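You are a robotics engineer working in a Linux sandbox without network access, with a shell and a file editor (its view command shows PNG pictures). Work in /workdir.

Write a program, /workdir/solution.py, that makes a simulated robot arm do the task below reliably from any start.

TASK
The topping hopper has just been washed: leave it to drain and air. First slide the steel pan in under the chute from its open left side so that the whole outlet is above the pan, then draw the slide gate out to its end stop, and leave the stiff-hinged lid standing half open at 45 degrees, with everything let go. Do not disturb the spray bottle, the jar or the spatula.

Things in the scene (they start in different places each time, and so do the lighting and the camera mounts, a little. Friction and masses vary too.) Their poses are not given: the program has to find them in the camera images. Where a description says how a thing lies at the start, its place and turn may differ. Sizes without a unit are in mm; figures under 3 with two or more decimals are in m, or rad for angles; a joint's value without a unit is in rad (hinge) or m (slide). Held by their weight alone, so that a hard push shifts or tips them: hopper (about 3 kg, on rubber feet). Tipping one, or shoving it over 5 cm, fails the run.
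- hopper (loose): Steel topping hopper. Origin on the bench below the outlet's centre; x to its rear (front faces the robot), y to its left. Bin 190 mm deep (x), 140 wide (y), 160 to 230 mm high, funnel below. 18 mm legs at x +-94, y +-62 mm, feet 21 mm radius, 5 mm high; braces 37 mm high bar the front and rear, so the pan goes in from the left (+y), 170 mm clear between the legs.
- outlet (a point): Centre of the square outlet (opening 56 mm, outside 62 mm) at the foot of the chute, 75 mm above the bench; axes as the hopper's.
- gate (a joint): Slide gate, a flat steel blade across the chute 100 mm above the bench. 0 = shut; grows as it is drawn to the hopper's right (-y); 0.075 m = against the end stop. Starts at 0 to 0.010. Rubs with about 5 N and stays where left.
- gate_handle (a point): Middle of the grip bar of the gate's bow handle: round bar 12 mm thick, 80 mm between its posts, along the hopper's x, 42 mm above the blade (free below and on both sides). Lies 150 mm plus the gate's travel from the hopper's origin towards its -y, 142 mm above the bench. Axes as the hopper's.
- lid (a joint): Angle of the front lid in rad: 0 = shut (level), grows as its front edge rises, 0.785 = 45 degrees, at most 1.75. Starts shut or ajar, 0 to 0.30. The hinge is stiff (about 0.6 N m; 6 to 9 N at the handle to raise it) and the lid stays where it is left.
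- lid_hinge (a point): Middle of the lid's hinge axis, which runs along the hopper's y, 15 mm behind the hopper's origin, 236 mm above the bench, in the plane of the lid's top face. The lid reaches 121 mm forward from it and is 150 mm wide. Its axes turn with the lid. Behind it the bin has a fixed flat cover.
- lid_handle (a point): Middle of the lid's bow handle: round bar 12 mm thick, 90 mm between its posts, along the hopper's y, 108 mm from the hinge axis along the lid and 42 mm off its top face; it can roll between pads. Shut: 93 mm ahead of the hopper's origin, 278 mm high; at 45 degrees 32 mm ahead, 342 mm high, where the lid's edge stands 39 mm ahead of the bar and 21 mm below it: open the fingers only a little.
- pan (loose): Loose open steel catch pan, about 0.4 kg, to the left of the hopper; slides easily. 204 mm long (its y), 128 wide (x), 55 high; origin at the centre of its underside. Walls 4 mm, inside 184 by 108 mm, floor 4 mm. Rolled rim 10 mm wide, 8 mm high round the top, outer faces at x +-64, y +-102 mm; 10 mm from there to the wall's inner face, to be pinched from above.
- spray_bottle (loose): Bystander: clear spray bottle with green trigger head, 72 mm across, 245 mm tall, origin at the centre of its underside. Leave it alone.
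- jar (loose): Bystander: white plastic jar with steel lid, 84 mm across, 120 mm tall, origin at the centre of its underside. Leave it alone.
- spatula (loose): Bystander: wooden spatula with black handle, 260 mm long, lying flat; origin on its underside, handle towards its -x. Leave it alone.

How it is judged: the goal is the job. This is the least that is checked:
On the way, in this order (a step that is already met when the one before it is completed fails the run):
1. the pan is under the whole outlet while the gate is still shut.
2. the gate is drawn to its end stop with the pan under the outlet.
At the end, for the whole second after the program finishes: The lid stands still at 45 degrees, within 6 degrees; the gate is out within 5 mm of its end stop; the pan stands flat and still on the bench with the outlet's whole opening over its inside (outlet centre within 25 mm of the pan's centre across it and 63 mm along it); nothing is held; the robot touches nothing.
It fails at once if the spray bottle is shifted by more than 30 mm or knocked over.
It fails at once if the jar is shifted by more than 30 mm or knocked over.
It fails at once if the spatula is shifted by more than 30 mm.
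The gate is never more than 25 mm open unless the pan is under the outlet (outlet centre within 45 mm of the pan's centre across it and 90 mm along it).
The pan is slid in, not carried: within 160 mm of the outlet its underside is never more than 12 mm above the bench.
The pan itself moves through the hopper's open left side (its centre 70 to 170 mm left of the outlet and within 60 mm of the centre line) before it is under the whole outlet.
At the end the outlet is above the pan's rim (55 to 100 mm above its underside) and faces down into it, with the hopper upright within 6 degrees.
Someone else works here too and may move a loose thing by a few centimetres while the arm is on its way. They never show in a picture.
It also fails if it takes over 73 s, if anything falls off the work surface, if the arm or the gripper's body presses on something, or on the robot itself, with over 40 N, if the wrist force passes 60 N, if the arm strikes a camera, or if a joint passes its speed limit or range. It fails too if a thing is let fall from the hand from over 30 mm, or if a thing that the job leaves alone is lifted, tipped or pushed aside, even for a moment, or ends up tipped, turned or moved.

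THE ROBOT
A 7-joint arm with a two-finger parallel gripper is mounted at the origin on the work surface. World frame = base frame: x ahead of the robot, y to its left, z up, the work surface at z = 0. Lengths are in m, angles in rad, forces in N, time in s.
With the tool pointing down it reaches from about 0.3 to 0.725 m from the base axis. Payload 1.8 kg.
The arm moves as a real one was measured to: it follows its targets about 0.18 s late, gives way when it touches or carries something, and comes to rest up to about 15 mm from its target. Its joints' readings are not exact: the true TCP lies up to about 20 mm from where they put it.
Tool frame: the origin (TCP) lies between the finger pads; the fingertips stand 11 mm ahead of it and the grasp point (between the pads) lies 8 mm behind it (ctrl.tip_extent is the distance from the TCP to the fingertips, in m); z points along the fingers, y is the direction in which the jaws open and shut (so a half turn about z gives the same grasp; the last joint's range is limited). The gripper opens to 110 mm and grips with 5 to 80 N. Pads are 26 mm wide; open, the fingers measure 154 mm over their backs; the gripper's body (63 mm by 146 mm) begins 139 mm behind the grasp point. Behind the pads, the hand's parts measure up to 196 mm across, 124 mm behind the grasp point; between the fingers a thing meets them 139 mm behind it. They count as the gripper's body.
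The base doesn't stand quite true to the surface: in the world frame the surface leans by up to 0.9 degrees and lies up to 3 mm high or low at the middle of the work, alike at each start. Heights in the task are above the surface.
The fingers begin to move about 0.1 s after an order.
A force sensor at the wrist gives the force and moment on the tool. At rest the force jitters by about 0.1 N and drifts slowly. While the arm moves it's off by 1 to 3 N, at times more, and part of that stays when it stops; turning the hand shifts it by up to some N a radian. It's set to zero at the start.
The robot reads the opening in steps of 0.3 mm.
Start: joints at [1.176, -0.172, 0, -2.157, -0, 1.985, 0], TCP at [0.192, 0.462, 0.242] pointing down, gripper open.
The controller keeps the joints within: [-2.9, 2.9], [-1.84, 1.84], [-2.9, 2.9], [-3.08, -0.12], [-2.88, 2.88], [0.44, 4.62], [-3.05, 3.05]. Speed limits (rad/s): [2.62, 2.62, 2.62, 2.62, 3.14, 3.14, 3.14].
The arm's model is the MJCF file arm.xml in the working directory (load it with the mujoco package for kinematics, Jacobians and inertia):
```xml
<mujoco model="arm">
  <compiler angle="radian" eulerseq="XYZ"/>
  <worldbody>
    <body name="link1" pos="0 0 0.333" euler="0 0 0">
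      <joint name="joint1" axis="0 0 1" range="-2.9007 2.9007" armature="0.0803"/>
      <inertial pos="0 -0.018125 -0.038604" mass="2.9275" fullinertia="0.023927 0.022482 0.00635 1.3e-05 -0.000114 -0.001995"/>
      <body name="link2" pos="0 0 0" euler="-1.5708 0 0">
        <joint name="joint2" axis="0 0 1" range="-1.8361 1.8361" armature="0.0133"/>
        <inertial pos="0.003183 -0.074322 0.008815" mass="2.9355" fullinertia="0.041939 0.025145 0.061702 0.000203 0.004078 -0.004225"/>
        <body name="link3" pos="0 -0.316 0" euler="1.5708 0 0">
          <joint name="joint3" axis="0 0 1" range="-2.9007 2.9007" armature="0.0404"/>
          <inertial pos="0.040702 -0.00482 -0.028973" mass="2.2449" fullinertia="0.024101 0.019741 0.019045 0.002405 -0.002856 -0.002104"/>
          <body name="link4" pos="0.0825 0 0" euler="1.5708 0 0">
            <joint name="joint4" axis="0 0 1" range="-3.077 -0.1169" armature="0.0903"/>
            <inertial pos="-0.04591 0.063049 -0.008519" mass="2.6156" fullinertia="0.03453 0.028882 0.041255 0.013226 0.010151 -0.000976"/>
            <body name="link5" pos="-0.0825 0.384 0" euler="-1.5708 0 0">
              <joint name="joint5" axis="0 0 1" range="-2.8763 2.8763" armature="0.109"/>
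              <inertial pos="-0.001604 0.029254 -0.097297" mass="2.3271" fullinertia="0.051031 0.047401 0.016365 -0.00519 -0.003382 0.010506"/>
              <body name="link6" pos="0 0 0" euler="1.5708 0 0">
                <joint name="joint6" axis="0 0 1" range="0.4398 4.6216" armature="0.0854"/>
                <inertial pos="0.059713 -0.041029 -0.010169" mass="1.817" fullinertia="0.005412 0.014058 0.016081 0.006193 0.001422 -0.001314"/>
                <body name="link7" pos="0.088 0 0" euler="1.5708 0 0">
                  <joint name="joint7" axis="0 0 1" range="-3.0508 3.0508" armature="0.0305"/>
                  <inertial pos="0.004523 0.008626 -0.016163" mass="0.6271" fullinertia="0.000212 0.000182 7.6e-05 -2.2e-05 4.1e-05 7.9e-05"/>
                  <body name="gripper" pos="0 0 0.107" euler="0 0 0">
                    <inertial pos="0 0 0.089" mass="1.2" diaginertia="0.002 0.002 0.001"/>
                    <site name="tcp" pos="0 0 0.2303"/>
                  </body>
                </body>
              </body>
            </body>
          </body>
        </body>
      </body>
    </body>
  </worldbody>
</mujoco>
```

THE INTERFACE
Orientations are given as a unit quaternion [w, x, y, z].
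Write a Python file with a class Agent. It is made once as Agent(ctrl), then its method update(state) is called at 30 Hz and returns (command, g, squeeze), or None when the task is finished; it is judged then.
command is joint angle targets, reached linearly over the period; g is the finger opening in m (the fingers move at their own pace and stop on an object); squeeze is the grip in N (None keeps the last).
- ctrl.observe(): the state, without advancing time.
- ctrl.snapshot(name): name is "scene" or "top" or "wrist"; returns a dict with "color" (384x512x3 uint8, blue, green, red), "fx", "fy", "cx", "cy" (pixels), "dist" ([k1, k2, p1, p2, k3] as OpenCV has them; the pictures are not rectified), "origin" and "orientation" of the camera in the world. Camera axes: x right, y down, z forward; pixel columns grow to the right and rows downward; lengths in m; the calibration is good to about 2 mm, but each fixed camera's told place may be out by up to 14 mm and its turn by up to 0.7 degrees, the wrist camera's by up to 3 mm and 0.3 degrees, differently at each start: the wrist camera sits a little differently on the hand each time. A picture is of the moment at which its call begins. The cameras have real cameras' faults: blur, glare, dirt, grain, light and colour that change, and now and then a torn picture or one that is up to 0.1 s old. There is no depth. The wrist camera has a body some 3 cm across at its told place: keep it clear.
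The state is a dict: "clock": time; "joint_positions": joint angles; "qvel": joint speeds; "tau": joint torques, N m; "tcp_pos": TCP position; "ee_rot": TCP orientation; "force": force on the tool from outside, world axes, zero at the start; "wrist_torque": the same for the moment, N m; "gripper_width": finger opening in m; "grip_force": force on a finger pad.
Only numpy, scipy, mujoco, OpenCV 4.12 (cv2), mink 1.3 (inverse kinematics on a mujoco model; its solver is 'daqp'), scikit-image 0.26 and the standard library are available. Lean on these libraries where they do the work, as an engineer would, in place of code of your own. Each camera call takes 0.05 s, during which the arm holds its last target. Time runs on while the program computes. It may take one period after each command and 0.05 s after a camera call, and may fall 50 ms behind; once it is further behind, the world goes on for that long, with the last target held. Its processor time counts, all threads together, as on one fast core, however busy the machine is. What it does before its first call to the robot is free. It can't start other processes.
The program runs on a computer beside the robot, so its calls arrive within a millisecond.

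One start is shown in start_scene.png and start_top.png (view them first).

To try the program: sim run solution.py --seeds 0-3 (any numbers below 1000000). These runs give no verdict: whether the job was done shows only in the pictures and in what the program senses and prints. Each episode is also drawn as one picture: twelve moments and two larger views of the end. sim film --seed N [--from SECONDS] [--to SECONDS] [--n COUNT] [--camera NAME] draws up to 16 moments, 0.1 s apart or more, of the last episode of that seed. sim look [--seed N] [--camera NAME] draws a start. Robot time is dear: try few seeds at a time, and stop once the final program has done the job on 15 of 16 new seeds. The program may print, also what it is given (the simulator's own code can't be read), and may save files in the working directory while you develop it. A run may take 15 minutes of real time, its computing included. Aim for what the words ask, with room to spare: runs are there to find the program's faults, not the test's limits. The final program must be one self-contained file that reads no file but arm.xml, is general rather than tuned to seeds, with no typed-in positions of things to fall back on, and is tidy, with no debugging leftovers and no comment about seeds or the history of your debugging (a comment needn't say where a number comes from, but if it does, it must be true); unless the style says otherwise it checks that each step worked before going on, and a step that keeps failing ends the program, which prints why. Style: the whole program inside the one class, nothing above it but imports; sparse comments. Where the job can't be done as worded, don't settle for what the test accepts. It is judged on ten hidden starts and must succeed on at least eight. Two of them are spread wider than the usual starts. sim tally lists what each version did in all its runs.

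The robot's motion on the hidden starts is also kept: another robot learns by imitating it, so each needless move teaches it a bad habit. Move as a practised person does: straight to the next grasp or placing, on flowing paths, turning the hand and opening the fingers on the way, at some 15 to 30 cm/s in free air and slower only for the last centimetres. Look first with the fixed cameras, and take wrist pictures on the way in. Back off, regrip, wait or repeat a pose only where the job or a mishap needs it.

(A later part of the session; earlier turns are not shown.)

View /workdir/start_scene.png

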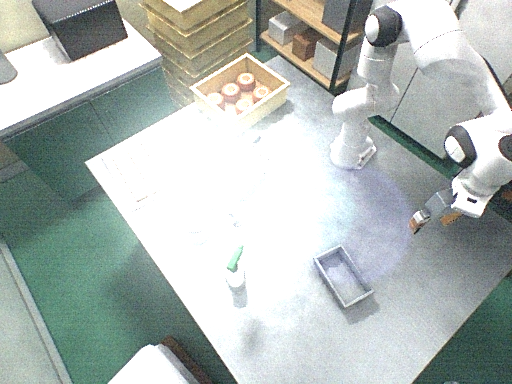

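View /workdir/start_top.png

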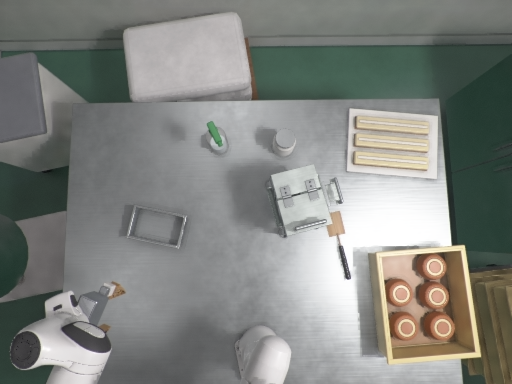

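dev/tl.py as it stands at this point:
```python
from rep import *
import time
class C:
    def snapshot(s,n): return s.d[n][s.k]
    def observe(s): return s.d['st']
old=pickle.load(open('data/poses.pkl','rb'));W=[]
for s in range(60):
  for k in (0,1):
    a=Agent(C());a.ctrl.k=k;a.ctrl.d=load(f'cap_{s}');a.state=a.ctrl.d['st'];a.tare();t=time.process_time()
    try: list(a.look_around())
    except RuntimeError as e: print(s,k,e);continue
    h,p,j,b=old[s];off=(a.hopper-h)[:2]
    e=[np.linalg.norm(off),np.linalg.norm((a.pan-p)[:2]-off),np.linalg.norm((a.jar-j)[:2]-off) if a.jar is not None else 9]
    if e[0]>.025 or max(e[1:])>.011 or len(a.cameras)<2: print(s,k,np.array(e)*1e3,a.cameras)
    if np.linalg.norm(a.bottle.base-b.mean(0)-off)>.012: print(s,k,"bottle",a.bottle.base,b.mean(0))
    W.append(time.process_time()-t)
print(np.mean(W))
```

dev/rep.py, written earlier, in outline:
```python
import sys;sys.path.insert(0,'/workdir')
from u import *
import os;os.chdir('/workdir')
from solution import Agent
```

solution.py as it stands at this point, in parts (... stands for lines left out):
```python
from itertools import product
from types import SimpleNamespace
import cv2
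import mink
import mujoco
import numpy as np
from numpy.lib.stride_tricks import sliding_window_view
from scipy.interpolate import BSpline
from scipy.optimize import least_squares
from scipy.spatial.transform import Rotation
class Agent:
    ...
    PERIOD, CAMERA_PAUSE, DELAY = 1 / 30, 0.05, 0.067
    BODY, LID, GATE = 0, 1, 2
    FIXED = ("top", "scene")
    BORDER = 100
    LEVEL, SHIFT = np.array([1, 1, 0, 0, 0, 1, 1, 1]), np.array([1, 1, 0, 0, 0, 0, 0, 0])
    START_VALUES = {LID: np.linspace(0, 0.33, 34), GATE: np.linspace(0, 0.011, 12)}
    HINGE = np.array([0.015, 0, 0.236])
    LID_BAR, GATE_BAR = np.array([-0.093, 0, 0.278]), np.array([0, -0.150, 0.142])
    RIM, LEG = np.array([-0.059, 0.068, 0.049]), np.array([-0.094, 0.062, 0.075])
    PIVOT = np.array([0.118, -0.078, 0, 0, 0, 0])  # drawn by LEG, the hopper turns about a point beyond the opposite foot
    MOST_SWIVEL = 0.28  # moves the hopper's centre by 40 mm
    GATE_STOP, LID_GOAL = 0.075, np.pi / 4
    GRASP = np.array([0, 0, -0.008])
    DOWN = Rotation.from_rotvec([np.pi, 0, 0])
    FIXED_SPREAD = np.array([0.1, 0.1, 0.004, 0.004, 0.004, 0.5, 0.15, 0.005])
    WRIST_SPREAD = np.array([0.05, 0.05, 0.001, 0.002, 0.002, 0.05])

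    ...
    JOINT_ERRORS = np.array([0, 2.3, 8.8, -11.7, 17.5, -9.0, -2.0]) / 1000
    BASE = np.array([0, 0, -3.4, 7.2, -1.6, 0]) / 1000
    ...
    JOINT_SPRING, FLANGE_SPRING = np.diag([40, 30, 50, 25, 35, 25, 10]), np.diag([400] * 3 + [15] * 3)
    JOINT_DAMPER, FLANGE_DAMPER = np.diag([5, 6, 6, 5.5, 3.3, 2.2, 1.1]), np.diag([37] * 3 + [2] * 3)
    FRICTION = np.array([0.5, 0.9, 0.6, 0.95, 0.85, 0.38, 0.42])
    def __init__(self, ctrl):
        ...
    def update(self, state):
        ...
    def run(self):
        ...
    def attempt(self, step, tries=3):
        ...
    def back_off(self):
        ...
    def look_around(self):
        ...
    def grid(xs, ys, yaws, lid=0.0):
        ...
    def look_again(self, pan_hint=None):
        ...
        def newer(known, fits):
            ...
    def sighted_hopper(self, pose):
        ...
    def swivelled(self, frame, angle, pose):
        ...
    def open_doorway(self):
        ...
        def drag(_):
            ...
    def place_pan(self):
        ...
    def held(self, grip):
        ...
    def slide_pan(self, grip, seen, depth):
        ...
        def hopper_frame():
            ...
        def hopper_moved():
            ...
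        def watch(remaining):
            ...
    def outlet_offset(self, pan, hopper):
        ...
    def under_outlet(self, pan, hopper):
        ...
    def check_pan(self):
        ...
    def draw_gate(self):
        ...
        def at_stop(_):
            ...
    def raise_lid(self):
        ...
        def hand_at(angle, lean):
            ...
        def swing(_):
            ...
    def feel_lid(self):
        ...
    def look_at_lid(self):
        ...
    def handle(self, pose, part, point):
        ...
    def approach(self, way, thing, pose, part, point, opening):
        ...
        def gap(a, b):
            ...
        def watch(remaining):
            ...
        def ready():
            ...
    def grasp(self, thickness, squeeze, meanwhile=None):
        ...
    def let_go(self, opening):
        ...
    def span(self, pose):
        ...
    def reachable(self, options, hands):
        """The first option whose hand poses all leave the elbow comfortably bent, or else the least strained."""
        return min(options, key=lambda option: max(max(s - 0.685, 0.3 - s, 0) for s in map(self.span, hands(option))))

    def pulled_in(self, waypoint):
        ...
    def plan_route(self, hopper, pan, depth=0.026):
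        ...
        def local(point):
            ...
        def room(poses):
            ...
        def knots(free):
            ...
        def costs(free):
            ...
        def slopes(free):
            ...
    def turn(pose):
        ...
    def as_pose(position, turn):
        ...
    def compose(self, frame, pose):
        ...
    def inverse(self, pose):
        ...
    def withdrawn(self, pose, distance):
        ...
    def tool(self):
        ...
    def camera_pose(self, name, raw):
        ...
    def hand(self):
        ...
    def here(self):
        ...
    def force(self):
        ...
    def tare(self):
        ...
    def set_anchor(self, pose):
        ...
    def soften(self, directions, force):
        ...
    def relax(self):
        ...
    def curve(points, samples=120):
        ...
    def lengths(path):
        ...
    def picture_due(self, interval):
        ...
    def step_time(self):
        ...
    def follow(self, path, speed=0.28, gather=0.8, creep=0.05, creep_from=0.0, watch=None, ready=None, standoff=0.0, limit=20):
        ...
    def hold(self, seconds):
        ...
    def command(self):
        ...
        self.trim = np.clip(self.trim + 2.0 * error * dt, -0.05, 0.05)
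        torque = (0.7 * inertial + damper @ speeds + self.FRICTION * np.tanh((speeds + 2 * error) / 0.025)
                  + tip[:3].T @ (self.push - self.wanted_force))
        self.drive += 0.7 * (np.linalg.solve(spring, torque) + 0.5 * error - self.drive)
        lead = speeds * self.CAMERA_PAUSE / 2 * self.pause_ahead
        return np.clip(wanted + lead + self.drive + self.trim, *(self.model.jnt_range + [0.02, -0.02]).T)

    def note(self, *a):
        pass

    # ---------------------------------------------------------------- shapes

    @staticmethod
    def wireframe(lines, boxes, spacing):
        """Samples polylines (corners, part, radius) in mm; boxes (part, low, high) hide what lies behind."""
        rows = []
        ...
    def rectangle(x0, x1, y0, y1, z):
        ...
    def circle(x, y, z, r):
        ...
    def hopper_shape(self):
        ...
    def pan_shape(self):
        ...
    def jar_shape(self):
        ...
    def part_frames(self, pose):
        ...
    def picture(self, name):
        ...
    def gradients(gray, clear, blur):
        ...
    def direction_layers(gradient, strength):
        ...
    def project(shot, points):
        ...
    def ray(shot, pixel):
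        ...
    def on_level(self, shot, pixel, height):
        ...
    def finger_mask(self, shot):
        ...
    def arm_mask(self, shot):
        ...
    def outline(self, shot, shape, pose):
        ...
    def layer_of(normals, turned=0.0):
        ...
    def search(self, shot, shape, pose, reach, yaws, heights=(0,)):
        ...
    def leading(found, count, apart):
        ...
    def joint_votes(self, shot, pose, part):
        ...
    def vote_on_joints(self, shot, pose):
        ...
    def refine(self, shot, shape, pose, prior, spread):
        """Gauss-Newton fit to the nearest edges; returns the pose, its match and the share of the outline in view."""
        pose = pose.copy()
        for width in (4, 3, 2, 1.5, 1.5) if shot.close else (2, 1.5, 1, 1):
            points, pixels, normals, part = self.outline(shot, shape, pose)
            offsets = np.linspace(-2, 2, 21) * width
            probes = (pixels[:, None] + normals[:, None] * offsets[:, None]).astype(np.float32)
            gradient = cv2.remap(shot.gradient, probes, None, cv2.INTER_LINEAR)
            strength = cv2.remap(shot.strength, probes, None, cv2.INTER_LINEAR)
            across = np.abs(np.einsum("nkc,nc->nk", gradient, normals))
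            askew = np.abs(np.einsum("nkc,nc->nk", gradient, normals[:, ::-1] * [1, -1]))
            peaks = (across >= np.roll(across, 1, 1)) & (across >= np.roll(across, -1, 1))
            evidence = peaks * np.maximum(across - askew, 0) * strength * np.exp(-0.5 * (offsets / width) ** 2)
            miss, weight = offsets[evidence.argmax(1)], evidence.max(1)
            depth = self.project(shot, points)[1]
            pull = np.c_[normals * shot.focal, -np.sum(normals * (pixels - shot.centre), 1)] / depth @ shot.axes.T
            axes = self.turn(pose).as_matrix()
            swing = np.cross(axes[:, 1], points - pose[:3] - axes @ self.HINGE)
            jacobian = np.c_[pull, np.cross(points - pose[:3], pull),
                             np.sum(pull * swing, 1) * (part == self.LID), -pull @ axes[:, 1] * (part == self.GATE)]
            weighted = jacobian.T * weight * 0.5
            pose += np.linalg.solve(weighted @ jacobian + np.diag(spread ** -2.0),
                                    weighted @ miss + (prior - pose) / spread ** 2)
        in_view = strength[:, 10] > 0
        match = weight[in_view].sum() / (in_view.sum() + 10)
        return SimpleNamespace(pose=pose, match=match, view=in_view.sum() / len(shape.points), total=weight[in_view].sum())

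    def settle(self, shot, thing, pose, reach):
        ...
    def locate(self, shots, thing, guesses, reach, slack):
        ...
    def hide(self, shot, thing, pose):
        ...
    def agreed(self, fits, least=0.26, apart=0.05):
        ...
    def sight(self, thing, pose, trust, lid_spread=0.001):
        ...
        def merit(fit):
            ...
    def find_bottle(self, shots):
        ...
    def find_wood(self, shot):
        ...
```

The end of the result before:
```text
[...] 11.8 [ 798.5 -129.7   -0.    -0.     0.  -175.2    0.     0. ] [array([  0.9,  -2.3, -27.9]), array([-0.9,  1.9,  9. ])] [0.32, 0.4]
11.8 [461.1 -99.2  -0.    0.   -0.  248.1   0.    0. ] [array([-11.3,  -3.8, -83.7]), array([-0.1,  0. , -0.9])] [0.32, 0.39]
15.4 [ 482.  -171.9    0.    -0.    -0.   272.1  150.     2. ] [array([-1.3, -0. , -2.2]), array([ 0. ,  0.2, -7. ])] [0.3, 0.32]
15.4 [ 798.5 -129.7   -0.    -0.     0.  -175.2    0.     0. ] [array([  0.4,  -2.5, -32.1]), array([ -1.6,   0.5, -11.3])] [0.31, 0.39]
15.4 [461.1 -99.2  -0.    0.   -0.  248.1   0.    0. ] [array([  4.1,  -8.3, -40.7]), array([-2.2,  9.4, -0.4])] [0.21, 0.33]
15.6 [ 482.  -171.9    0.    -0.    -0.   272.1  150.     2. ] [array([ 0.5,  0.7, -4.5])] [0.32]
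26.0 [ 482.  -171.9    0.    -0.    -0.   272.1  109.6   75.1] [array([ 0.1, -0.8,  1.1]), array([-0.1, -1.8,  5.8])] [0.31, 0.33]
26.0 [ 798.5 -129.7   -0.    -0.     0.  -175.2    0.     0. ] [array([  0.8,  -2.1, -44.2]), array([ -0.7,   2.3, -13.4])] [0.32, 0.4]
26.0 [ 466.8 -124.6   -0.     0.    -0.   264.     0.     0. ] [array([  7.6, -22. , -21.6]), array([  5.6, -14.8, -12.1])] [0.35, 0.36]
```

```bash
cd /workdir/dev && export OMP_NUM_THREADS=1; cat > e4.py <<'E'
exec(open('ed.py').read())
rp("MOST_SWIVEL = 0.28  # moves the hopper's centre by 40 mm","MOST_SWIVEL = 0.29  # moves the hopper's centre by 41 mm")
rp('0.3 - s, 0)','0.27 - s, 0)')
save()
E
python e4.py; python fake.py 0 $(seq 0 59) 2>&1 | grep -v "gate met\|lid stands\|Done"
```

```text
0 T 15.9 err 10 vmax [0.7 1.1 0.4 1.4 0.6 1.1 1.4] q4 -2.55 -1.17 q6 2.4 q3 0.2 clear 10@14.6 bottle 180@4.2
The pan's way in is blocked: turning the hopper by 11 degrees.
1 T 21.0 err 14 vmax [0.6 1.  0.3 1.5 1.3 1.6 1.5] q4 -2.5 -1.1 q6 2.7 q3 0.2 clear 7@18.7 bottle 22@11.1
2 T 15.3 err 10 vmax [0.6 1.1 0.3 1.5 0.5 1.5 1.5] q4 -2.55 -1.07 q6 2.4 q3 0.2 clear 12@5.3 bottle 107@4.8
3 T 15.4 err 14 vmax [0.6 1.  0.4 1.5 0.6 1.6 1.6] q4 -2.43 -1.14 q6 2.4 q3 0.2 clear 11@5.4 bottle 68@5.7
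4 T 15.6 err 10 vmax [0.7 1.3 0.4 1.4 0.5 1.2 1.6] q4 -2.45 -1.09 q6 2.4 q3 0.2 clear 10@14.2 bottle 200@4.9
5 T 16.4 err 14 vmax [0.6 0.9 0.5 1.5 0.4 1.7 1.5] q4 -2.63 -1.09 q6 2.8 q3 0.3 clear 9@13.9 bottle 75@5.5
6 T 15.0 err 12 vmax [0.7 1.2 0.4 1.4 0.6 1.3 1.6] q4 -2.44 -1.13 q6 2.3 q3 0.2 clear 10@13.6 bottle 202@4.7
7 T 16.7 err 12 vmax [0.7 1.1 0.4 1.4 0.6 1.4 1.8] q4 -2.36 -1.1 q6 2.3 q3 0.3 clear 11@6.9 bottle 24@7.1
8 T 15.8 err 13 vmax [0.7 0.9 0.5 1.4 0.6 1.6 1.7] q4 -2.72 -1.15 q6 2.7 q3 0.4 clear 10@5.6 bottle 64@4.6
9 T 15.4 err 11 vmax [0.6 1.  0.4 1.4 0.6 1.5 1.5] q4 -2.71 -1.11 q6 2.6 q3 0.3 clear 11@5.2 bottle 128@5.2
The pan's way in is blocked: turning the hopper by 7 degrees.
10 T 22.7 err 12 vmax [0.6 0.9 0.4 1.5 1.1 1.7 1.6] q4 -2.48 -1.09 q6 2.6 q3 0.2 clear 12@12.7 bottle 105@11.6
The pan's way in is blocked: turning the hopper by 17 degrees.
11 T 26.0 err 15 vmax [0.6 1.  0.4 1.4 1.  1.5 1.6] q4 -2.4 -1.18 q6 2.5 q3 0.2 clear 14@16.2 bottle 113@3.2
12 T 15.0 err 12 vmax [0.6 1.  0.3 1.5 0.5 1.5 1.5] q4 -2.45 -1.1 q6 2.4 q3 0.2 clear 12@5.0 bottle 91@4.0
13 T 15.8 err 12 vmax [0.6 0.9 0.5 1.4 0.5 1.3 1.8] q4 -2.36 -1.06 q6 2.3 q3 0.4 clear 14@6.5 bottle 50@5.0
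14 T 15.5 err 9 vmax [0.6 1.1 0.4 1.3 0.7 1.1 1.4] q4 -2.67 -1.34 q6 2.5 q3 0.2 clear 11@14.3 bottle 161@2.0
15 T 14.9 err 11 vmax [0.7 1.  0.5 1.3 0.5 1.2 1.7] q4 -2.47 -1.24 q6 2.4 q3 0.5 clear 9@5.0 bottle 44@4.2
16 T 15.8 err 11 vmax [0.6 1.  0.3 1.4 1.  1.4 1.2] q4 -2.62 -1.2 q6 2.6 q3 0.2 clear 11@13.4 bottle 112@4.8
17 T 15.2 err 12 vmax [0.6 1.  0.3 1.4 0.6 1.4 1.4] q4 -2.35 -1.12 q6 2.4 q3 0.2 clear 13@14.7 bottle 74@4.7
18 T 15.4 err 9 vmax [0.7 1.1 0.3 1.5 0.5 1.3 1.4] q4 -2.5 -1.2 q6 2.4 q3 0.2 clear 11@5.3 bottle 116@4.4
The pan's way in is blocked: turning the hopper by 9 degrees.
19 T 21.9 err 11 vmax [0.7 1.  0.5 1.5 0.8 1.4 1.7] q4 -2.52 -1.02 q6 2.4 q3 0.4 clear 12@11.8 bottle 29@11.4
20 T 15.1 err 9 vmax [0.6 1.  0.3 1.4 0.6 1.2 1.4] q4 -2.47 -1.2 q6 2.4 q3 0.2 clear 13@5.3 bottle 220@5.3
21 T 15.7 err 16 vmax [0.6 0.9 0.3 1.4 0.6 1.6 1.5] q4 -2.33 -1.08 q6 2.5 q3 0.2 clear 12@5.9 bottle 74@4.6
22 T 15.8 err 10 vmax [0.7 1.  0.3 1.4 0.6 1.3 1.3] q4 -2.68 -1.21 q6 2.5 q3 0.2 clear 11@5.7 bottle 93@5.1
23 T 15.7 err 11 vmax [0.6 1.  0.3 1.5 0.9 1.5 1.3] q4 -2.42 -1.08 q6 2.6 q3 0.1 clear 10@13.5 bottle 47@5.5
24 T 15.7 err 12 vmax [0.6 0.9 0.4 1.5 0.6 1.6 1.6] q4 -2.52 -1.21 q6 2.6 q3 0.3 clear 11@5.8 bottle 48@5.2
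25 T 15.5 err 9 vmax [0.6 1.  0.3 1.3 0.8 1.1 1.2] q4 -2.61 -1.14 q6 2.5 q3 0.2 clear 11@5.3 bottle 207@3.9
26 T 15.0 err 11 vmax [0.7 1.  0.3 1.4 0.7 1.4 1.3] q4 -2.68 -1.11 q6 2.6 q3 0.2 clear 11@4.8 bottle 140@4.0
27 T 16.1 err 10 vmax [0.7 1.  0.4 1.2 1.3 1.  1.3] q4 -2.47 -1.11 q6 2.5 q3 0.2 clear 12@13.8 bottle 149@4.5
The pan's way in is blocked: turning the hopper by 11 degrees.
28 T 21.7 err 13 vmax [0.6 0.8 0.6 1.4 0.8 1.6 1.8] q4 -2.53 -1.29 q6 2.7 q3 0.4 clear 11@19.4 bottle 27@12.0
29 T 16.0 err 15 vmax [0.6 1.  0.4 1.4 0.7 1.6 1.4] q4 -2.66 -1.21 q6 2.8 q3 0.2 clear 7@13.6 bottle 65@4.6
30 T 15.3 err 11 vmax [0.6 1.1 0.4 1.5 0.6 1.4 1.5] q4 -2.51 -1.21 q6 2.3 q3 0.2 clear 11@5.3 bottle 81@4.3
31 T 14.7 err 13 vmax [0.6 1.  0.3 1.4 0.7 1.4 1.4] q4 -2.34 -1.07 q6 2.4 q3 0.2 clear 13@4.9 bottle 103@3.4
32 T 15.3 err 11 vmax [0.6 1.  0.3 1.4 0.6 1.3 1.5] q4 -2.49 -1.13 q6 2.5 q3 0.2 clear 12@14.0 bottle 223@4.8
The pan's way in is blocked: turning the hopper by 5 degrees.
33 T 20.2 err 13 vmax [0.6 0.9 0.5 1.4 1.  1.7 1.6] q4 -2.67 -1.25 q6 2.8 q3 0.3 clear 10@17.8 bottle 42@10.0
34 T 15.5 err 10 vmax [0.7 1.1 0.3 1.5 0.6 1.4 1.4] q4 -2.47 -1.13 q6 2.4 q3 0.2 clear 11@5.5 bottle 173@4.4
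35 T 16.0 err 15 vmax [0.6 1.  0.4 1.5 0.5 1.6 1.5] q4 -2.39 -1.18 q6 2.5 q3 0.2 clear 9@6.0 bottle 59@5.1
36 T 14.8 err 10 vmax [0.6 1.  0.4 1.3 1.1 1.1 1.2] q4 -2.46 -1.12 q6 2.5 q3 0.2 clear 13@12.5 bottle 141@5.1
37 T 15.5 err 11 vmax [0.7 1.  0.4 1.5 0.6 1.5 1.5] q4 -2.69 -1.26 q6 2.6 q3 0.3 clear 11@5.4 bottle 133@4.5
38 T 15.8 err 10 vmax [0.7 1.2 0.4 1.4 0.6 1.2 1.7] q4 -2.51 -1.27 q6 2.2 q3 0.3 clear 10@5.9 bottle 98@4.8
39 T 15.2 err 12 vmax [0.7 1.1 0.4 1.4 0.6 1.3 1.7] q4 -2.27 -1.07 q6 2.2 q3 0.2 clear 10@13.8 bottle 85@4.1
40 T 15.2 err 11 vmax [0.7 1.1 0.4 1.4 0.6 1.3 1.8] q4 -2.37 -0.99 q6 2.3 q3 0.3 clear 10@5.4 bottle 55@4.8
41 T 15.4 err 10 vmax [0.7 1.2 0.4 1.4 0.6 1.4 1.6] q4 -2.53 -1.07 q6 2.2 q3 0.3 clear 11@5.4 bottle 85@2.2
42 T 14.8 err 9 vmax [0.7 1.1 0.4 1.2 1.2 1.  1.3] q4 -2.61 -1.17 q6 2.6 q3 0.2 clear 13@4.8 bottle 161@5.0
43 T 15.3 err 11 vmax [0.6 1.  0.4 1.2 1.1 1.  1.2] q4 -2.58 -1.14 q6 2.5 q3 0.2 clear 12@13.0 bottle 193@4.6
44 T 15.9 err 14 vmax [0.6 1.  0.4 1.5 0.7 1.6 1.4] q4 -2.57 -1.09 q6 2.7 q3 0.2 clear 8@13.5 bottle 79@5.0
45 T 14.6 err 10 vmax [0.6 1.  0.3 1.5 0.7 1.4 1.3] q4 -2.45 -1.14 q6 2.4 q3 0.2 clear 12@4.7 bottle 74@4.7
46 T 15.4 err 10 vmax [0.7 1.2 0.4 1.4 0.6 1.3 1.6] q4 -2.54 -1.23 q6 2.2 q3 0.3 clear 11@14.0 bottle 174@4.6
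47 T 15.8 err 12 vmax [0.7 1.  0.4 1.5 0.6 1.5 1.7] q4 -2.47 -1.15 q6 2.4 q3 0.3 clear 11@5.8 bottle 92@4.9
48 T 15.8 err 8 vmax [0.6 1.  0.3 1.3 0.8 1.1 1.3] q4 -2.64 -1.09 q6 2.5 q3 0.2 clear 12@14.5 bottle 128@2.2
49 T 16.0 err 9 vmax [0.7 1.2 0.4 1.4 0.6 1.2 1.5] q4 -2.46 -1.24 q6 2.4 q3 0.2 clear 10@14.7 bottle 192@4.2
50 T 15.2 err 12 vmax [0.6 1.  0.5 1.5 0.6 1.6 1.6] q4 -2.55 -1.27 q6 2.6 q3 0.3 clear 10@5.2 bottle 106@5.5
51 T 15.4 err 11 vmax [0.6 1.  0.4 1.5 0.5 1.5 1.5] q4 -2.55 -1.19 q6 2.5 q3 0.2 clear 12@5.4 bottle 125@4.7
52 T 15.5 err 11 vmax [0.7 1.1 0.5 1.4 0.6 1.3 1.6] q4 -2.7 -1.09 q6 2.4 q3 0.4 clear 12@5.3 bottle 105@4.1
The pan's way in is blocked: turning the hopper by 17 degrees.
53 T 24.1 err 14 vmax [0.6 1.1 0.3 1.4 1.7 1.5 1.6] q4 -2.68 -1.05 q6 2.7 q3 0.1 clear 12@14.4 bottle 27@14.4
54 T 15.8 err 12 vmax [0.7 1.2 0.4 1.4 0.6 1.3 1.7] q4 -2.38 -1.16 q6 2.2 q3 0.3 clear 11@6.0 bottle 90@4.1
55 T 15.0 err 10 vmax [0.7 1.1 0.5 1.4 0.6 1.3 1.7] q4 -2.6 -1.11 q6 2.3 q3 0.4 clear 14@13.5 bottle 110@5.2
56 T 15.2 err 11 vmax [0.6 0.9 0.3 1.5 0.8 1.5 1.3] q4 -2.41 -1.15 q6 2.5 q3 0.1 clear 12@13.0 bottle 144@4.6
The pan's way in is blocked: turning the hopper by 9 degrees.
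57 T 22.7 err 13 vmax [0.6 1.  0.5 1.4 1.1 1.8 1.5] q4 -2.64 -1.21 q6 2.9 q3 0.2 clear 11@20.2 bottle 30@12.1
58 T 15.1 err 10 vmax [0.7 1.1 0.4 1.4 0.6 1.3 1.7] q4 -2.53 -1.05 q6 2.3 q3 0.4 clear 11@5.1 bottle 144@4.3
The pan's way in is blocked: turning the hopper by 7 degrees.
59 T 20.5 err 13 vmax [0.7 0.9 0.6 1.4 0.9 1.6 1.7] q4 -2.66 -1.27 q6 2.7 q3 0.4 clear 11@18.0 bottle 28@10.3
```

```bash
cd /workdir/dev && export OMP_NUM_THREADS=1; cp ../solution.py with_notes.py; grep -n "MOST_SWIVEL =\|0.27 - s" ../solution.py; cat > e5.py <<'E'
exec(open('ed.py').read())
import re
rp('''    def note(self, *a):
        pass

''','')
s=re.sub(r'^ *self\.note\(.*\)\n','',s,flags=re.M)
save()
E
python e5.py; cd ..; grep -n "note" solution.py; python -m py_compile solution.py; rm -rf __pycache__; awk 'length>120{print FILENAME":"NR": "$0}' solution.py; python - <<'E'
import re,ast
s=open('/workdir/solution.py').read()
for n in sorted(set(re.findall(r'def (\w+)',s))|set(re.findall(r'\b[A-Z][A-Z_]{2,}\b',s))|set(re.findall(r'self\.(\w+)',s))):
    if len(re.findall(r'\b'+n+r'\b',s))<2: print('once',n)
E
sed -n 14,450p solution.py
```

```text
33:    MOST_SWIVEL = 0.29  # moves the hopper's centre by 41 mm
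527:        return min(options, key=lambda option: max(max(s - 0.685, 0.27 - s, 0) for s in map(self.span, hands(option))))
solution.py:32:     PIVOT = np.array([0.118, -0.078, 0, 0, 0, 0])  # drawn by LEG, the hopper turns about a point beyond the opposite foot
solution.py:40:     # Fitted to wrist pictures of the hopper and the pan: the joint readings' errors, and how the base stands on the bench.
solution.py:203:         seen = yield from self.approach([self.here(), *lane, grip], "hopper", self.hopper + self.bias, self.BODY, self.LEG, 0.06)
solution.py:322:             left, (pan,) = self.settle(shot, "pan", self.pan, 0.015), self.locate([shot], "pan", [self.pan], 0.06, 0.006)
solution.py:525:         """Pan poses in the hopper's frame that end depth short of the outlet, and the least room left beyond the margins."""
solution.py:532:         low = [(x, y, 0.015 if abs(y) > 0.05 else 0.008, 0.002) for x in (-0.094, 0.094) for y in (-0.062, -0.02, 0.02, 0.062)]
solution.py:669:     def follow(self, path, speed=0.28, gather=0.8, creep=0.05, creep_from=0.0, watch=None, ready=None, standoff=0.0, limit=20):
solution.py:786:                 lines += [([(x + a, 62 * s + b, 10), (x + a, 62 * s + b, 150)], body, 0) for a in (-9, 9) for b in (-9, 9)]
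solution.py:822:         shot = SimpleNamespace(name=name, color=color, close=name == "wrist", focal=matrix.diagonal()[:2], centre=matrix[:2, 2])
solution.py:879:         rods += [(links[-1], hand[0], 0.055), (hand[0], hand[1], 0.03), (hand[2], hand[3], 0.05), (hand[0], hand[4], 0.035)]
solution.py:906:         """Slides the outline, turned and raised in each way, over the picture; returns each way's best (votes, pose)."""
solution.py:983:         return SimpleNamespace(pose=pose, match=match, view=in_view.sum() / len(shape.points), total=weight[in_view].sum())
solution.py:990:             pose = np.r_[pose[:6], self.START_VALUES[self.LID][self.joint_votes(shot, pose, self.LID).argmax()], pose[7]]
once BORDER_REPLICATE
once __init__
class Agent:
    """Slides the pan under the hopper, draws the gate and props the lid at 45 degrees.

    A pose is [x, y, z, lean about x, lean about y, yaw]; a thing's pose adds [lid angle, gate travel].
    The hand's pose is that of its grasp point, with no lean when it points straight down.
    Things are found by fitting wireframes to the edges in the pictures. The fixed cameras give the
    layout; the wrist camera places each grasp, which cancels the error of the joint readings.
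    """

    PERIOD, CAMERA_PAUSE, DELAY = 1 / 30, 0.05, 0.067
    BODY, LID, GATE = 0, 1, 2
    FIXED = ("top", "scene")
    BORDER = 100
    LEVEL, SHIFT = np.array([1, 1, 0, 0, 0, 1, 1, 1]), np.array([1, 1, 0, 0, 0, 0, 0, 0])
    START_VALUES = {LID: np.linspace(0, 0.33, 34), GATE: np.linspace(0, 0.011, 12)}
    HINGE = np.array([0.015, 0, 0.236])
    LID_BAR, GATE_BAR = np.array([-0.093, 0, 0.278]), np.array([0, -0.150, 0.142])
    RIM, LEG = np.array([-0.059, 0.068, 0.049]), np.array([-0.094, 0.062, 0.075])
    PIVOT = np.array([0.118, -0.078, 0, 0, 0, 0])  # drawn by LEG, the hopper turns about a point beyond the opposite foot
    MOST_SWIVEL = 0.29  # moves the hopper's centre by 41 mm
    GATE_STOP, LID_GOAL = 0.075, np.pi / 4
    GRASP = np.array([0, 0, -0.008])
    DOWN = Rotation.from_rotvec([np.pi, 0, 0])
    FIXED_SPREAD = np.array([0.1, 0.1, 0.004, 0.004, 0.004, 0.5, 0.15, 0.005])
    WRIST_SPREAD = np.array([0.05, 0.05, 0.001, 0.002, 0.002, 0.05])

    # Fitted to wrist pictures of the hopper and the pan: the joint readings' errors, and how the base stands on the bench.
    JOINT_ERRORS = np.array([0, 2.3, 8.8, -11.7, 17.5, -9.0, -2.0]) / 1000
    BASE = np.array([0, 0, -3.4, 7.2, -1.6, 0]) / 1000

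    # The arm behaves like springs and dampers in its joints and at its flange, with dry friction.
    JOINT_SPRING, FLANGE_SPRING = np.diag([40, 30, 50, 25, 35, 25, 10]), np.diag([400] * 3 + [15] * 3)
    JOINT_DAMPER, FLANGE_DAMPER = np.diag([5, 6, 6, 5.5, 3.3, 2.2, 1.1]), np.diag([37] * 3 + [2] * 3)
    FRICTION = np.array([0.5, 0.9, 0.6, 0.95, 0.85, 0.38, 0.42])

    def __init__(self, ctrl):
        self.ctrl = ctrl
        cv2.setNumThreads(1)
        self.model = mujoco.MjModel.from_xml_path("arm.xml")
        self.model.qpos0 -= self.JOINT_ERRORS
        shoulder = self.model.body("link1")
        shoulder.pos = self.compose(self.BASE, np.r_[shoulder.pos, 0, 0, 0])[:3]
        shoulder.quat = self.turn(self.BASE).as_quat(scalar_first=True)
        self.data = mujoco.MjData(self.model)
        self.ik = mink.Configuration(self.model)
        self.ik_hand = mink.FrameTask("tcp", "site", position_cost=1.0, orientation_cost=0.3, lm_damping=1.0)
        self.ik_elbow = mink.PostureTask(self.model, cost=[0, 0, 0.004, 0, 0.0015, 0, 0])
        self.ik_elbow.set_target(np.zeros(7))
        self.ik_limits = [mink.ConfigurationLimit(self.model, min_distance_from_limits=0.08)]
        self.shapes = {"hopper": self.hopper_shape(), "pan": self.pan_shape(), "jar": self.jar_shape()}
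        self.maps = {}
        self.tallies = {part: np.zeros(len(values)) for part, values in self.START_VALUES.items()}
        self.camera_shift = {name: np.zeros(3) for name in self.FIXED}
        self.bias = np.zeros(8)  # the hopper as the arm meets it, less the hopper as the fixed cameras see it
        self.way_out, self.lane_to_pan = None, []
        self.swivel_left = self.MOST_SWIVEL
        self.opening, self.squeeze = 0.11, 20.0
        self.job = self.run()

    def update(self, state):
        self.state = state
        try:
            return next(self.job), self.opening, self.squeeze
        except StopIteration:
            print("Done.")
        except RuntimeError as reason:
            print(f"Stopped: {reason}")
        return None

    # ---------------------------------------------------------------- the job

    def run(self):
        (origin, axes), (position, turn) = self.camera_pose("wrist", self.ctrl.snapshot("wrist")), self.tool()
        self.mount = turn.inv().apply(origin - position), turn.inv().as_matrix() @ axes
        self.relax()
        self.tare()
        yield from self.attempt(self.look_around)
        yield from self.attempt(self.place_pan, 4)
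        yield from self.attempt(self.draw_gate)
        yield from self.attempt(self.raise_lid)

    def attempt(self, step, tries=3):
        for left in reversed(range(tries)):
            try:
                return (yield from step())
            except RuntimeError as reason:
                print(f"{step.__name__}: {reason}")
                yield from self.back_off()
                if not left:
                    raise RuntimeError(f"{step.__name__} failed {tries} times: {reason}")
                if step != self.look_around:
                    self.look_again()

    def back_off(self):
        if self.opening == 0:
            yield from self.let_go(0.03)
        self.relax()
        if self.way_out is not None:
            self.set_anchor(np.zeros(6))
            yield from self.follow(self.curve([self.here(), self.here() + self.way_out]), creep=0.1, limit=50)
            self.way_out = None
        yield from self.hold(0.2)

    def look_around(self):
        """Lays out the scene in the frame of one fixed camera, and shifts the other to agree on the hopper."""
        shots = [self.picture(name) for name in self.FIXED]
        guesses = self.grid((0.47, 0.69), (-0.25, -0.03, 0.19), np.arange(-0.9, 1, 0.3), lid=0.15)
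        fits = self.locate(shots, "hopper", guesses, 0.12, 0.045)
        good = [(shot, fit) for shot, fit in zip(shots, fits) if fit.match > 0.26]
        if not good:
            raise RuntimeError("the hopper was not seen")
        self.hopper = self.agreed(fits)
        for shot, fit in good:
            self.hopper[6:] = self.vote_on_joints(shot, fit.pose)[6:]
            self.hide(shot, "hopper", fit.pose)
            shift = np.r_[(self.hopper - fit.pose)[:2], 0]
            self.camera_shift[shot.name] += shift
            shot.origin += shift
        shots = [shot for shot, _ in good]
        self.cameras = [shot.name for shot in shots]
        guesses = self.grid((0.3, 0.5, 0.7), (0.15, 0.35, 0.55), self.hopper[5] / 2 + np.arange(-1.35, 1.4, 0.3))
        self.pan = self.agreed(self.locate(shots, "pan", guesses, 0.11, 0.01))
        if self.pan is None:
            raise RuntimeError("the pan was not seen")
        for shot in shots:
            self.hide(shot, "pan", self.pan)
        guesses = self.grid(np.arange(0.4, 0.91, 0.1), np.arange(-0.3, 0.51, 0.1), [0])
        self.jar = self.agreed(self.locate(shots, "jar", guesses, 0.055, 0.008), 0.22)
        self.wood = self.find_wood(shots[0])
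        self.bottle = self.find_bottle(shots)
        if self.bottle is None:
            raise RuntimeError("the spray bottle was not seen")
        self.state = self.ctrl.observe()
        self.relax()
        yield self.command()

    @staticmethod
    def grid(xs, ys, yaws, lid=0.0):
        return [np.array([x, y, 0, 0, 0, yaw, lid, 0]) for x, y, yaw in product(xs, ys, yaws)]

    def look_again(self, pan_hint=None):
        """Catches whatever has been moved since the last look."""
        def newer(known, fits):
            shifts = [np.linalg.norm((fit.pose - known)[[0, 1, 5]] * [1, 1, 0.15]) for fit in fits if fit.match > 0.26]
            if min(shifts, default=0) < 0.005:
                return known
            return np.r_[self.agreed(fits, apart=0.01)[:6], known[6:]]

        shots = [self.picture(name) for name in self.cameras]
        self.hopper = newer(self.hopper, [self.settle(shot, "hopper", self.hopper, 0.06) for shot in shots])
        self.bottle = self.find_bottle(shots) or self.bottle
        for shot in shots:
            self.hide(shot, "hopper", self.hopper)
        if self.jar is not None:
            self.jar = newer(self.jar, self.locate(shots, "jar", [self.jar], 0.06, 0.008))
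        guesses = [self.pan if pan_hint is None else pan_hint]
        self.pan = newer(self.pan, self.locate(shots, "pan", guesses, 0.06, 0.008))

    def sighted_hopper(self, pose):
        self.hopper[6:] = pose[6:]
        self.bias = pose - self.hopper

    def swivelled(self, frame, angle, pose):
        """Where a pose ends up when the hopper at frame turns about its pivot."""
        pivot = self.compose(frame, self.PIVOT)
        return self.compose(self.compose(pivot, np.r_[np.zeros(5), angle]), self.compose(self.inverse(pivot), pose))

    def open_doorway(self):
        """If the bottle or the jar leaves the pan no way in, turns the hopper's open side away from it by a leg."""
        room = self.plan_route(self.hopper, self.pan)[1]
        if room > 0:
            return
        angle = 0
        for trial in np.arange(self.swivel_left, 0.06, -0.035)[::-1]:
            turned = self.swivelled(self.hopper, trial, self.hopper[:6])
            foot = self.handle(np.r_[turned, 0, 0], self.BODY, self.LEG * [1, -1, 0])[:2]
            if room > 0.004 or (np.linalg.norm(self.wood - foot, axis=1) < 0.03).any():
                break
            angle, room = trial, self.plan_route(turned, self.pan)[1]
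        if room < -0.006:
            raise RuntimeError("the spray bottle or the jar blocks the hopper's open side")
        if not angle:
            return
        print(f"The pan's way in is blocked: turning the hopper by {np.degrees(angle):.0f} degrees.")

        # The leg is taken across its diagonal, with the hand leaning out from the hopper's corner.
        grip = np.array([0, 0, 0, -0.47, -0.4, -np.pi / 4])
        lane = [np.array([-0.08, 0.1, 0.19, -0.25, -0.15, -0.6]), *(self.withdrawn(grip, d) for d in (0.1, 0.05))]
        self.set_anchor(self.handle(self.hopper + self.bias, self.BODY, self.LEG))
        seen = yield from self.approach([self.here(), *lane, grip], "hopper", self.hopper + self.bias, self.BODY, self.LEG, 0.06)
        self.sighted_hopper(seen)
        yield from self.grasp(0.024, 30)

        pivot = self.compose(seen, self.PIVOT)[:3]

        def drag(_):
            forward = np.cross([0, 0, 1], self.hand()[:3] - pivot)
            forward /= np.linalg.norm(forward)
            self.soft = np.eye(3) - np.outer(forward, forward)
            self.push += 0.12 * (-(self.force() @ forward) * forward - self.push)

        self.swivel_left -= angle
        start = self.target
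        self.set_anchor(np.zeros(6))
        path = np.array([self.swivelled(seen, a, start) for a in np.linspace(0, angle, 20)])
        yield from self.follow(path, speed=0.05, creep=0.025, watch=drag, limit=38)
        yield from self.hold(0.2)
        yield from self.let_go(0.046)
        self.hopper[:6] = self.swivelled(self.hopper, angle, self.hopper[:6])
        self.set_anchor(self.handle(self.hopper + self.bias, self.BODY, self.LEG))
        self.lane_to_pan = [self.compose(self.anchor, pose) for pose in lane[::-1]]

    def place_pan(self):
        distance = np.linalg.norm((self.pan - self.hopper)[:2])
        if distance > 0.18:
            yield from self.open_doorway()
        places = [self.compose(self.hopper, pose) for pose in self.plan_route(self.hopper, self.pan)[0][::8]]
        tilt = self.reachable(np.radians(np.arange(24, 7, -2)), lambda t: [
            self.compose(place, np.r_[self.RIM, -t, 0, np.pi / 2]) for place in places])
        grip = np.array([0, 0, 0, -tilt, 0, np.pi / 2])

        self.set_anchor(self.handle(self.pan + self.bias * self.SHIFT, self.BODY, self.RIM))
        slant = np.tan(tilt) if distance < 0.15 else 0
        way = [self.here(), *(self.compose(self.inverse(self.anchor), pose) for pose in self.lane_to_pan)]
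        way += [grip + [0, slant * height, height, 0, 0, 0] for height in (0.17, 0.1, 0.05, 0)]
        self.lane_to_pan = []
        seen = yield from self.approach(way, "pan", self.pan + self.bias * self.SHIFT, self.BODY, self.RIM, 0.046)
        yield from self.grasp(0.010, 40, lambda: self.look_again(seen * self.LEVEL))

        # The less the hand leans away, the sooner it meets the funnel's lip.
        depth = max(0.026, 0.130 - 0.112 * np.tan(tilt) - self.RIM[1])
        grip[:3] = self.RIM
        for _ in range(4):
            if not (yield from self.slide_pan(grip, seen, depth)):
                break
            yield from self.hold(0.15)
            self.relax()
            self.pan = (self.held(grip) - self.bias) * self.LEVEL
            self.look_again()
        if not self.under_outlet(self.pan, self.hopper):
            raise RuntimeError("the pan did not get under the outlet")
        yield from self.let_go(0.027)

    def held(self, grip):
        return np.r_[self.compose(self.hand(), self.inverse(grip)), 0, 0]

    def slide_pan(self, grip, seen, depth):
        """Slides the held pan in along the bench. Returns True if cut short by a bump or by the hopper being moved."""
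        def hopper_frame():
            return np.r_[(self.hopper + self.bias)[:2], seen[2:5], self.hopper[5]]

        def hopper_moved():
            self.cameras.reverse()
            shot = self.picture(self.cameras[0])
            fit = self.settle(shot, "hopper", self.hopper, 0.05)
            moved = fit.match > 0.27 and np.linalg.norm((fit.pose - self.hopper)[:2]) > 0.009
            if moved:
                print("The hopper has been moved: planning the pan's way afresh.")
                self.hopper[:6] = self.agreed([fit])[:6]
            return moved, shot

        def watch(remaining):
            if self.state["gripper_width"] < 0.003:
                raise RuntimeError("the pan slipped from the fingers")
            before, self.pan = self.pan, (self.held(grip) - self.bias) * self.LEVEL
            if np.linalg.norm(self.force()[:2]) > 10:
                return True
            if remaining < 0.03 or not self.picture_due(0.25):
                return False
            moved, shot = hopper_moved()
            if moved or remaining < 0.1:
                return moved
            self.hide(shot, "hopper", self.hopper)
            fit = self.settle(shot, "pan", self.pan, 0.008)
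            if fit.match > 0.28 and fit.view > 0.3:
                # A late picture shows the pan further back, so only the sideways error counts.
                heading = (self.pan - before)[:2] / (np.linalg.norm((self.pan - before)[:2]) + 1e-4)
                miss = (fit.pose - self.pan)[:2]
                self.bias[:2] -= 0.3 * np.clip(miss - heading * (heading @ miss), -0.008, 0.008)
                self.goal = hopper_frame()
            return False

        self.bias = np.r_[(self.held(grip) - self.pan)[:2], seen[2], np.zeros(5)]
        route, room = self.plan_route(self.hopper, self.held(grip) - self.bias, depth)
        if room < -0.007:
            raise RuntimeError("the pan's way in is blocked")
        self.set_anchor(hopper_frame())
        path = np.array([self.compose(pose, grip) for pose in route])
        path += np.linspace(1, 0, len(path))[:, None] ** 2 * (self.here() - path[0])
        self.soften(np.diag([0, 0, 1.0]), np.array([0, 0, 4.0]))
        if (yield from self.follow(path, speed=0.17 if room > 0.004 else 0.11, gather=0.35, watch=watch, limit=25)):
            return True
        yield from self.hold(0.03)
        return hopper_moved()[0]

    def outlet_offset(self, pan, hopper):
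        """How far the outlet lies from the pan's centre, across the pan and along it."""
        return np.abs(self.compose(self.inverse(pan[:6]), hopper[:6])[:2])

    def under_outlet(self, pan, hopper):
        return (self.outlet_offset(pan, hopper) < [0.02, 0.058]).all()

    def check_pan(self):
        """Objects if two pictures running show the pan away from the outlet, where it was left."""
        for _ in range(2):
            shot = self.picture("scene")
            hopper = self.settle(shot, "hopper", self.hopper, 0.05)
            self.hide(shot, "hopper", hopper.pose)
            left, (pan,) = self.settle(shot, "pan", self.pan, 0.015), self.locate([shot], "pan", [self.pan], 0.06, 0.006)
            pan = pan if pan.match > left.match + 0.03 else left
            if min(hopper.match, pan.match) < 0.26:
                print("The pan is hard to see under the hopper: going by where the hand left it.")
                return
            if self.under_outlet(pan.pose, hopper.pose):
                across, along = 1000 * self.outlet_offset(pan.pose, hopper.pose)
                print(f"The outlet is {across:.0f} mm across and {along:.0f} mm along from the pan's centre.")
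                return
        self.hopper[:6], self.pan = (hopper.pose * self.LEVEL)[:6], pan.pose * self.LEVEL
        raise RuntimeError("the pan is not under the outlet")

    def draw_gate(self):
        if not self.under_outlet(self.pan, self.hopper):
            yield from self.place_pan()
        hopper = self.hopper + self.bias
        bar = self.handle(hopper, self.GATE, self.GATE_BAR)
        lean = self.reachable(np.radians(np.arange(5, 41, 5)), lambda a: [
            self.compose(bar, np.array([0, hopper[7] - self.GATE_STOP, 0, 0.3, -a, 0]))])
        grip = self.as_pose(np.zeros(3), Rotation.from_euler("yx", [-lean, 0.3]))
        self.set_anchor(bar)
        start = self.here()
        way = [start]
        if start[1] > 0.1:
            over = [np.r_[-0.14, 0.29, 0.18, start[3:]], np.r_[-0.11, 0.16, 0.23, (start[3:] + grip[3:]) / 2],
                    self.withdrawn(grip, 0.22) * [1, 0.5, 1, 1, 1, 1]]
            way += [self.withdrawn(start, 0.06), self.withdrawn(start, 0.11) - [0.04, 0, 0, 0, 0, 0], *over]
            self.lane_to_pan = [self.compose(bar, pose) for pose in over[::-1]]
        way += [self.withdrawn(grip, d) for d in (0.11, 0.05, 0)]
        self.sighted_hopper((yield from self.approach(way, "hopper", hopper, self.GATE, self.GATE_BAR, 0.044)))
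        yield from self.grasp(0.012, 30, self.check_pan)
        self.tallies.pop(self.GATE, None)
        self.relax()

        start, origin = self.here(), self.hand()[:3]
        out, expected = self.turn(self.anchor).apply([0, -1, 0]), self.GATE_STOP - self.hopper[7]
        record = []

        def at_stop(_):
            record.append(((self.hand()[:3] - origin) @ out, -self.force() @ out))
            travel, pull = np.array(record).T
            sliding = pull[(travel > 0.01) & (travel < expected - 0.012)]
            rubbing = np.median(sliding) if sliding.size else 5
            return (len(record) > 4 and travel[-1] > expected - 0.012 and travel[-1] - travel[-4] < 0.001
                    and pull[-2:].mean() > rubbing + 2.5)

        self.soften(np.eye(3) - np.outer(out, out), np.zeros(3))
        self.push = 4 * out
        path = self.curve([start, start - [0, expected + 0.022, 0, 0, 0, 0]])
        stopped = yield from self.follow(path, speed=0.12, creep=0.028, creep_from=0.026, watch=at_stop, limit=15)
        self.hopper[7] = self.GATE_STOP if stopped else min(self.hopper[7] + record[-1][0], self.GATE_STOP)
        if not stopped or self.state["gripper_width"] < 0.005:
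            raise RuntimeError("the gate did not reach its end stop")
        print(f"The gate met its end stop after {1000 * record[-1][0]:.0f} mm of an expected {1000 * expected:.0f}.")
        yield from self.let_go(0.04)

    def raise_lid(self):
        hopper = self.hopper + self.bias

        def hand_at(angle, lean):
            bar = self.handle(np.r_[hopper[:6], angle, 0], self.LID, self.LID_BAR)
            return self.compose(bar, np.array([0, 0, 0, 0, angle - lean, -np.pi / 2]))

        # The hand turns with the lid: a bar rolling between the pads would add to the pull that tips the hopper.
        lean = self.reachable(np.radians([25, 30, 20, 35, 15, 40, 45]), lambda a: [
            hand_at(hopper[6], a), self.withdrawn(hand_at(self.LID_GOAL, a), 0.04)])
        grip = np.array([0, 0, 0, 0, hopper[6] - lean, -np.pi / 2])
        self.set_anchor(self.handle(hopper, self.LID, self.LID_BAR))
        start = self.here()
        way = [start]
        if start[1] < -0.1:
            way += [self.withdrawn(start, 0.07), np.r_[0.03, -0.21, 0.06, 0.6 * start[3:] + 0.4 * grip[3:]],
                    self.withdrawn(grip, 0.11) - [0, 0.04, 0, 0, 0, 0]]
        way += [self.withdrawn(grip, d) for d in (0.075, 0.035, 0)]
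        hopper = yield from self.approach(way, "hopper", hopper, self.LID, self.LID_BAR, 0.037)
        self.sighted_hopper(hopper)
        yield from self.grasp(0.012, 30)

        self.tallies.pop(self.LID, None)
        self.relax()
        axis = self.turn(hopper).apply([0, 1, 0])

        def swing(_):
            forward = np.cross(axis, self.hand()[:3] - self.anchor[:3])
            forward /= np.linalg.norm(forward)
            self.soft = np.eye(3) - np.outer(forward, forward)
            self.push = np.sign(missing) * 5 * forward
            self.feel_lid()

        self.feel_lid()
        for _ in range(3):
            self.set_anchor(self.handle(self.hopper + self.bias, self.BODY, self.HINGE))
            start, missing = self.here(), self.LID_GOAL - self.hopper[6]
            path = np.array([self.compose(np.array([0, 0, 0, 0, a, 0]), start) for a in np.linspace(0, missing, 30)])
            yield from self.follow(path, speed=0.15, creep=0.04, watch=swing, limit=18)
            yield from self.hold(0.15)
            self.relax()
            yield from self.hold(0.05)
            self.feel_lid()
            self.look_at_lid()
            self.feel_lid()
            if abs(self.hopper[6] - self.LID_GOAL) < 0.05:
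                break
        if self.state["gripper_width"] < 0.005:
            raise RuntimeError("the lid's handle slipped from the fingers")
        yield from self.let_go(0.03)
        yield from self.follow(self.curve([self.here(), self.withdrawn(self.here(), 0.05)]), creep=0.15)
        self.way_out = None
        yield from self.hold(0.15)
        self.look_at_lid()
        if abs(self.hopper[6] - self.LID_GOAL) > 0.085:
            raise RuntimeError(f"the lid stands at {np.degrees(self.hopper[6]):.0f} degrees")
        print(f"The lid stands at {np.degrees(self.hopper[6]):.1f} degrees.")

    def feel_lid(self):
        """Takes the lid's angle to be the one that puts its bar midway between the pads."""
        hand, hopper = self.hand(), self.hopper + self.bias
        bar, hinge = self.handle(hopper, self.LID, self.LID_BAR)[:3], self.handle(hopper, self.BODY, self.HINGE)[:3]
        jaws = self.turn(hand).apply([0, 1, 0])
        self.hopper[6] += jaws @ (hand[:3] - bar) / (jaws @ np.cross(self.turn(hopper).apply([0, 1, 0]), bar - hinge))

    def look_at_lid(self):
        """Without a clear wrist picture, the angle last felt stands."""
        hopper = self.hopper + self.bias
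        pose = self.sight("hopper", hopper, 1, lid_spread=0.1)
        if pose is not None:
            self.sighted_hopper(pose)

    # ---------------------------------------------------------------- grasping
```

```bash
cd /workdir/dev && export OMP_NUM_THREADS=1; cat > e6.py <<'E'
exec(open('ed.py').read())
rp("""    PIVOT = np.array([0.118, -0.078, 0, 0, 0, 0])  # drawn by LEG, the hopper turns about a point beyond the opposite foot
""","""    PIVOT = np.array([0.118, -0.078, 0, 0, 0, 0])  # drawn by LEG, the hopper turns about this point
""")
rp("# Fitted to wrist pictures of the hopper and the pan: the joint readings' errors, and how the base stands on the bench.","# Calibrated from wrist pictures: the joint readings' errors, and how the base stands on the bench.")
rp('''        self.set_anchor(self.handle(self.hopper + self.bias, self.BODY, self.LEG))
        seen = yield from self.approach([self.here(), *lane, grip], "hopper", self.hopper + self.bias, self.BODY, self.LEG, 0.06)
''','''        hopper = self.hopper + self.bias
        self.set_anchor(self.handle(hopper, self.BODY, self.LEG))
        seen = yield from self.approach([self.here(), *lane, grip], "hopper", hopper, self.BODY, self.LEG, 0.06)
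''')
rp('''            left, (pan,) = self.settle(shot, "pan", self.pan, 0.015), self.locate([shot], "pan", [self.pan], 0.06, 0.006)
            pan = pan if pan.match > left.match + 0.03 else left
''','''            nearby = self.settle(shot, "pan", self.pan, 0.015)
            elsewhere = self.locate([shot], "pan", [self.pan], 0.06, 0.006)
            pan = next((fit for fit in elsewhere if fit.match > nearby.match + 0.03), nearby)
''')
rp('"""Objects if two pictures running show the pan away from the outlet, where it was left."""','"""Raises an error if two pictures in a row show that the pan is not under the outlet."""')
rp('"""Pan poses in the hopper\'s frame that end depth short of the outlet, and the least room left beyond the margins."""','"""Pan poses in the hopper\'s frame, ending depth short of the outlet, and the least room to spare."""')
rp('''0.008, 0.002) for x in (-0.094, 0.094) for y in (-0.062, -0.02, 0.02, 0.062)]''','''0.008, 0.002)
               for x in (-0.094, 0.094) for y in (-0.062, -0.02, 0.02, 0.062)]''')
rp('''creep_from=0.0, watch=None, ready=None, standoff=0.0, limit=20):''','''creep_from=0.0,
               watch=None, ready=None, standoff=0.0, limit=20):''')
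rp('''150)], body, 0) for a in (-9, 9) for b in (-9, 9)]''','''150)], body, 0)
                          for a in (-9, 9) for b in (-9, 9)]''')
rp('''close=name == "wrist", focal=matrix''','''close=name == "wrist",
                               focal=matrix''')
rp('''(hand[0], hand[1], 0.03), (hand[2]''','''(hand[0], hand[1], 0.03),
                 (hand[2]''')
rp('"""Slides the outline, turned and raised in each way, over the picture; returns each way\'s best (votes, pose)."""','"""Slides the outline over the picture; returns the best (votes, pose) for each yaw and height."""')
rp('''        match = weight[in_view].sum() / (in_view.sum() + 10)
        return SimpleNamespace(pose=pose, match=match, view=in_view.sum() / len(shape.points), total=weight[in_view].sum())
''','''        total, count = weight[in_view].sum(), in_view.sum()
        return SimpleNamespace(pose=pose, match=total / (count + 10), view=count / len(shape.points), total=total)
''')
rp('''            pose = np.r_[pose[:6], self.START_VALUES[self.LID][self.joint_votes(shot, pose, self.LID).argmax()], pose[7]]
''','''            lid = self.START_VALUES[self.LID][self.joint_votes(shot, pose, self.LID).argmax()]
            pose = np.r_[pose[:6], lid, pose[7]]
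''')
rp('''        self.way_out, self.lane_to_pan = None, []
''','''        self.state = self.mount = self.cameras = None
        self.hopper = self.pan = self.jar = self.bottle = self.wood = None
        self.way_out, self.lane_to_pan = None, []
''')
save()
E
python e6.py; awk 'length>120' ../solution.py; python tl.py; cat > t5.py <<'E'
from rep import *
class C:
    def snapshot(s,n): return s.d[n][s.k]
    def observe(s): return s.d['st']
D=[]
for s in range(60):
    a=Agent(C());a.ctrl.k=0;a.ctrl.d=load(f'cap_{s}');a.state=a.ctrl.d['st'];a.tare();list(a.look_around())
    W=a.wood[(a.wood[:,0]>.25)&(a.wood[:,0]<.8)&(abs(a.wood[:,1])<.45)];best=9
    for p in a.plan_route(a.hopper,a.pan)[0][::4]:
        P=a.compose(a.hopper,p);L=a.turn(P).inv().apply(np.c_[W-P[:2],np.zeros(len(W))])[:,:2] if len(W) else np.ones((1,2))
        best=min(best,np.sort(np.linalg.norm(np.maximum(abs(L)-[.064,.102],0),axis=1))[:8].max())
    D.append((round(best*1e3),s))
print(sorted(D)[:12])
E
python t5.py
```

```text
2 0 [10.4 12.2  2.7] ['top', 'scene']
2 1 [10.4 12.2  2.3] ['top', 'scene']
0.49331524142500016
[(76, 27), (78, 56), (81, 51), (85, 16), (86, 25), (88, 18), (93, 29), (93, 46), (96, 30), (108, 17), (108, 44), (109, 38)]
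```

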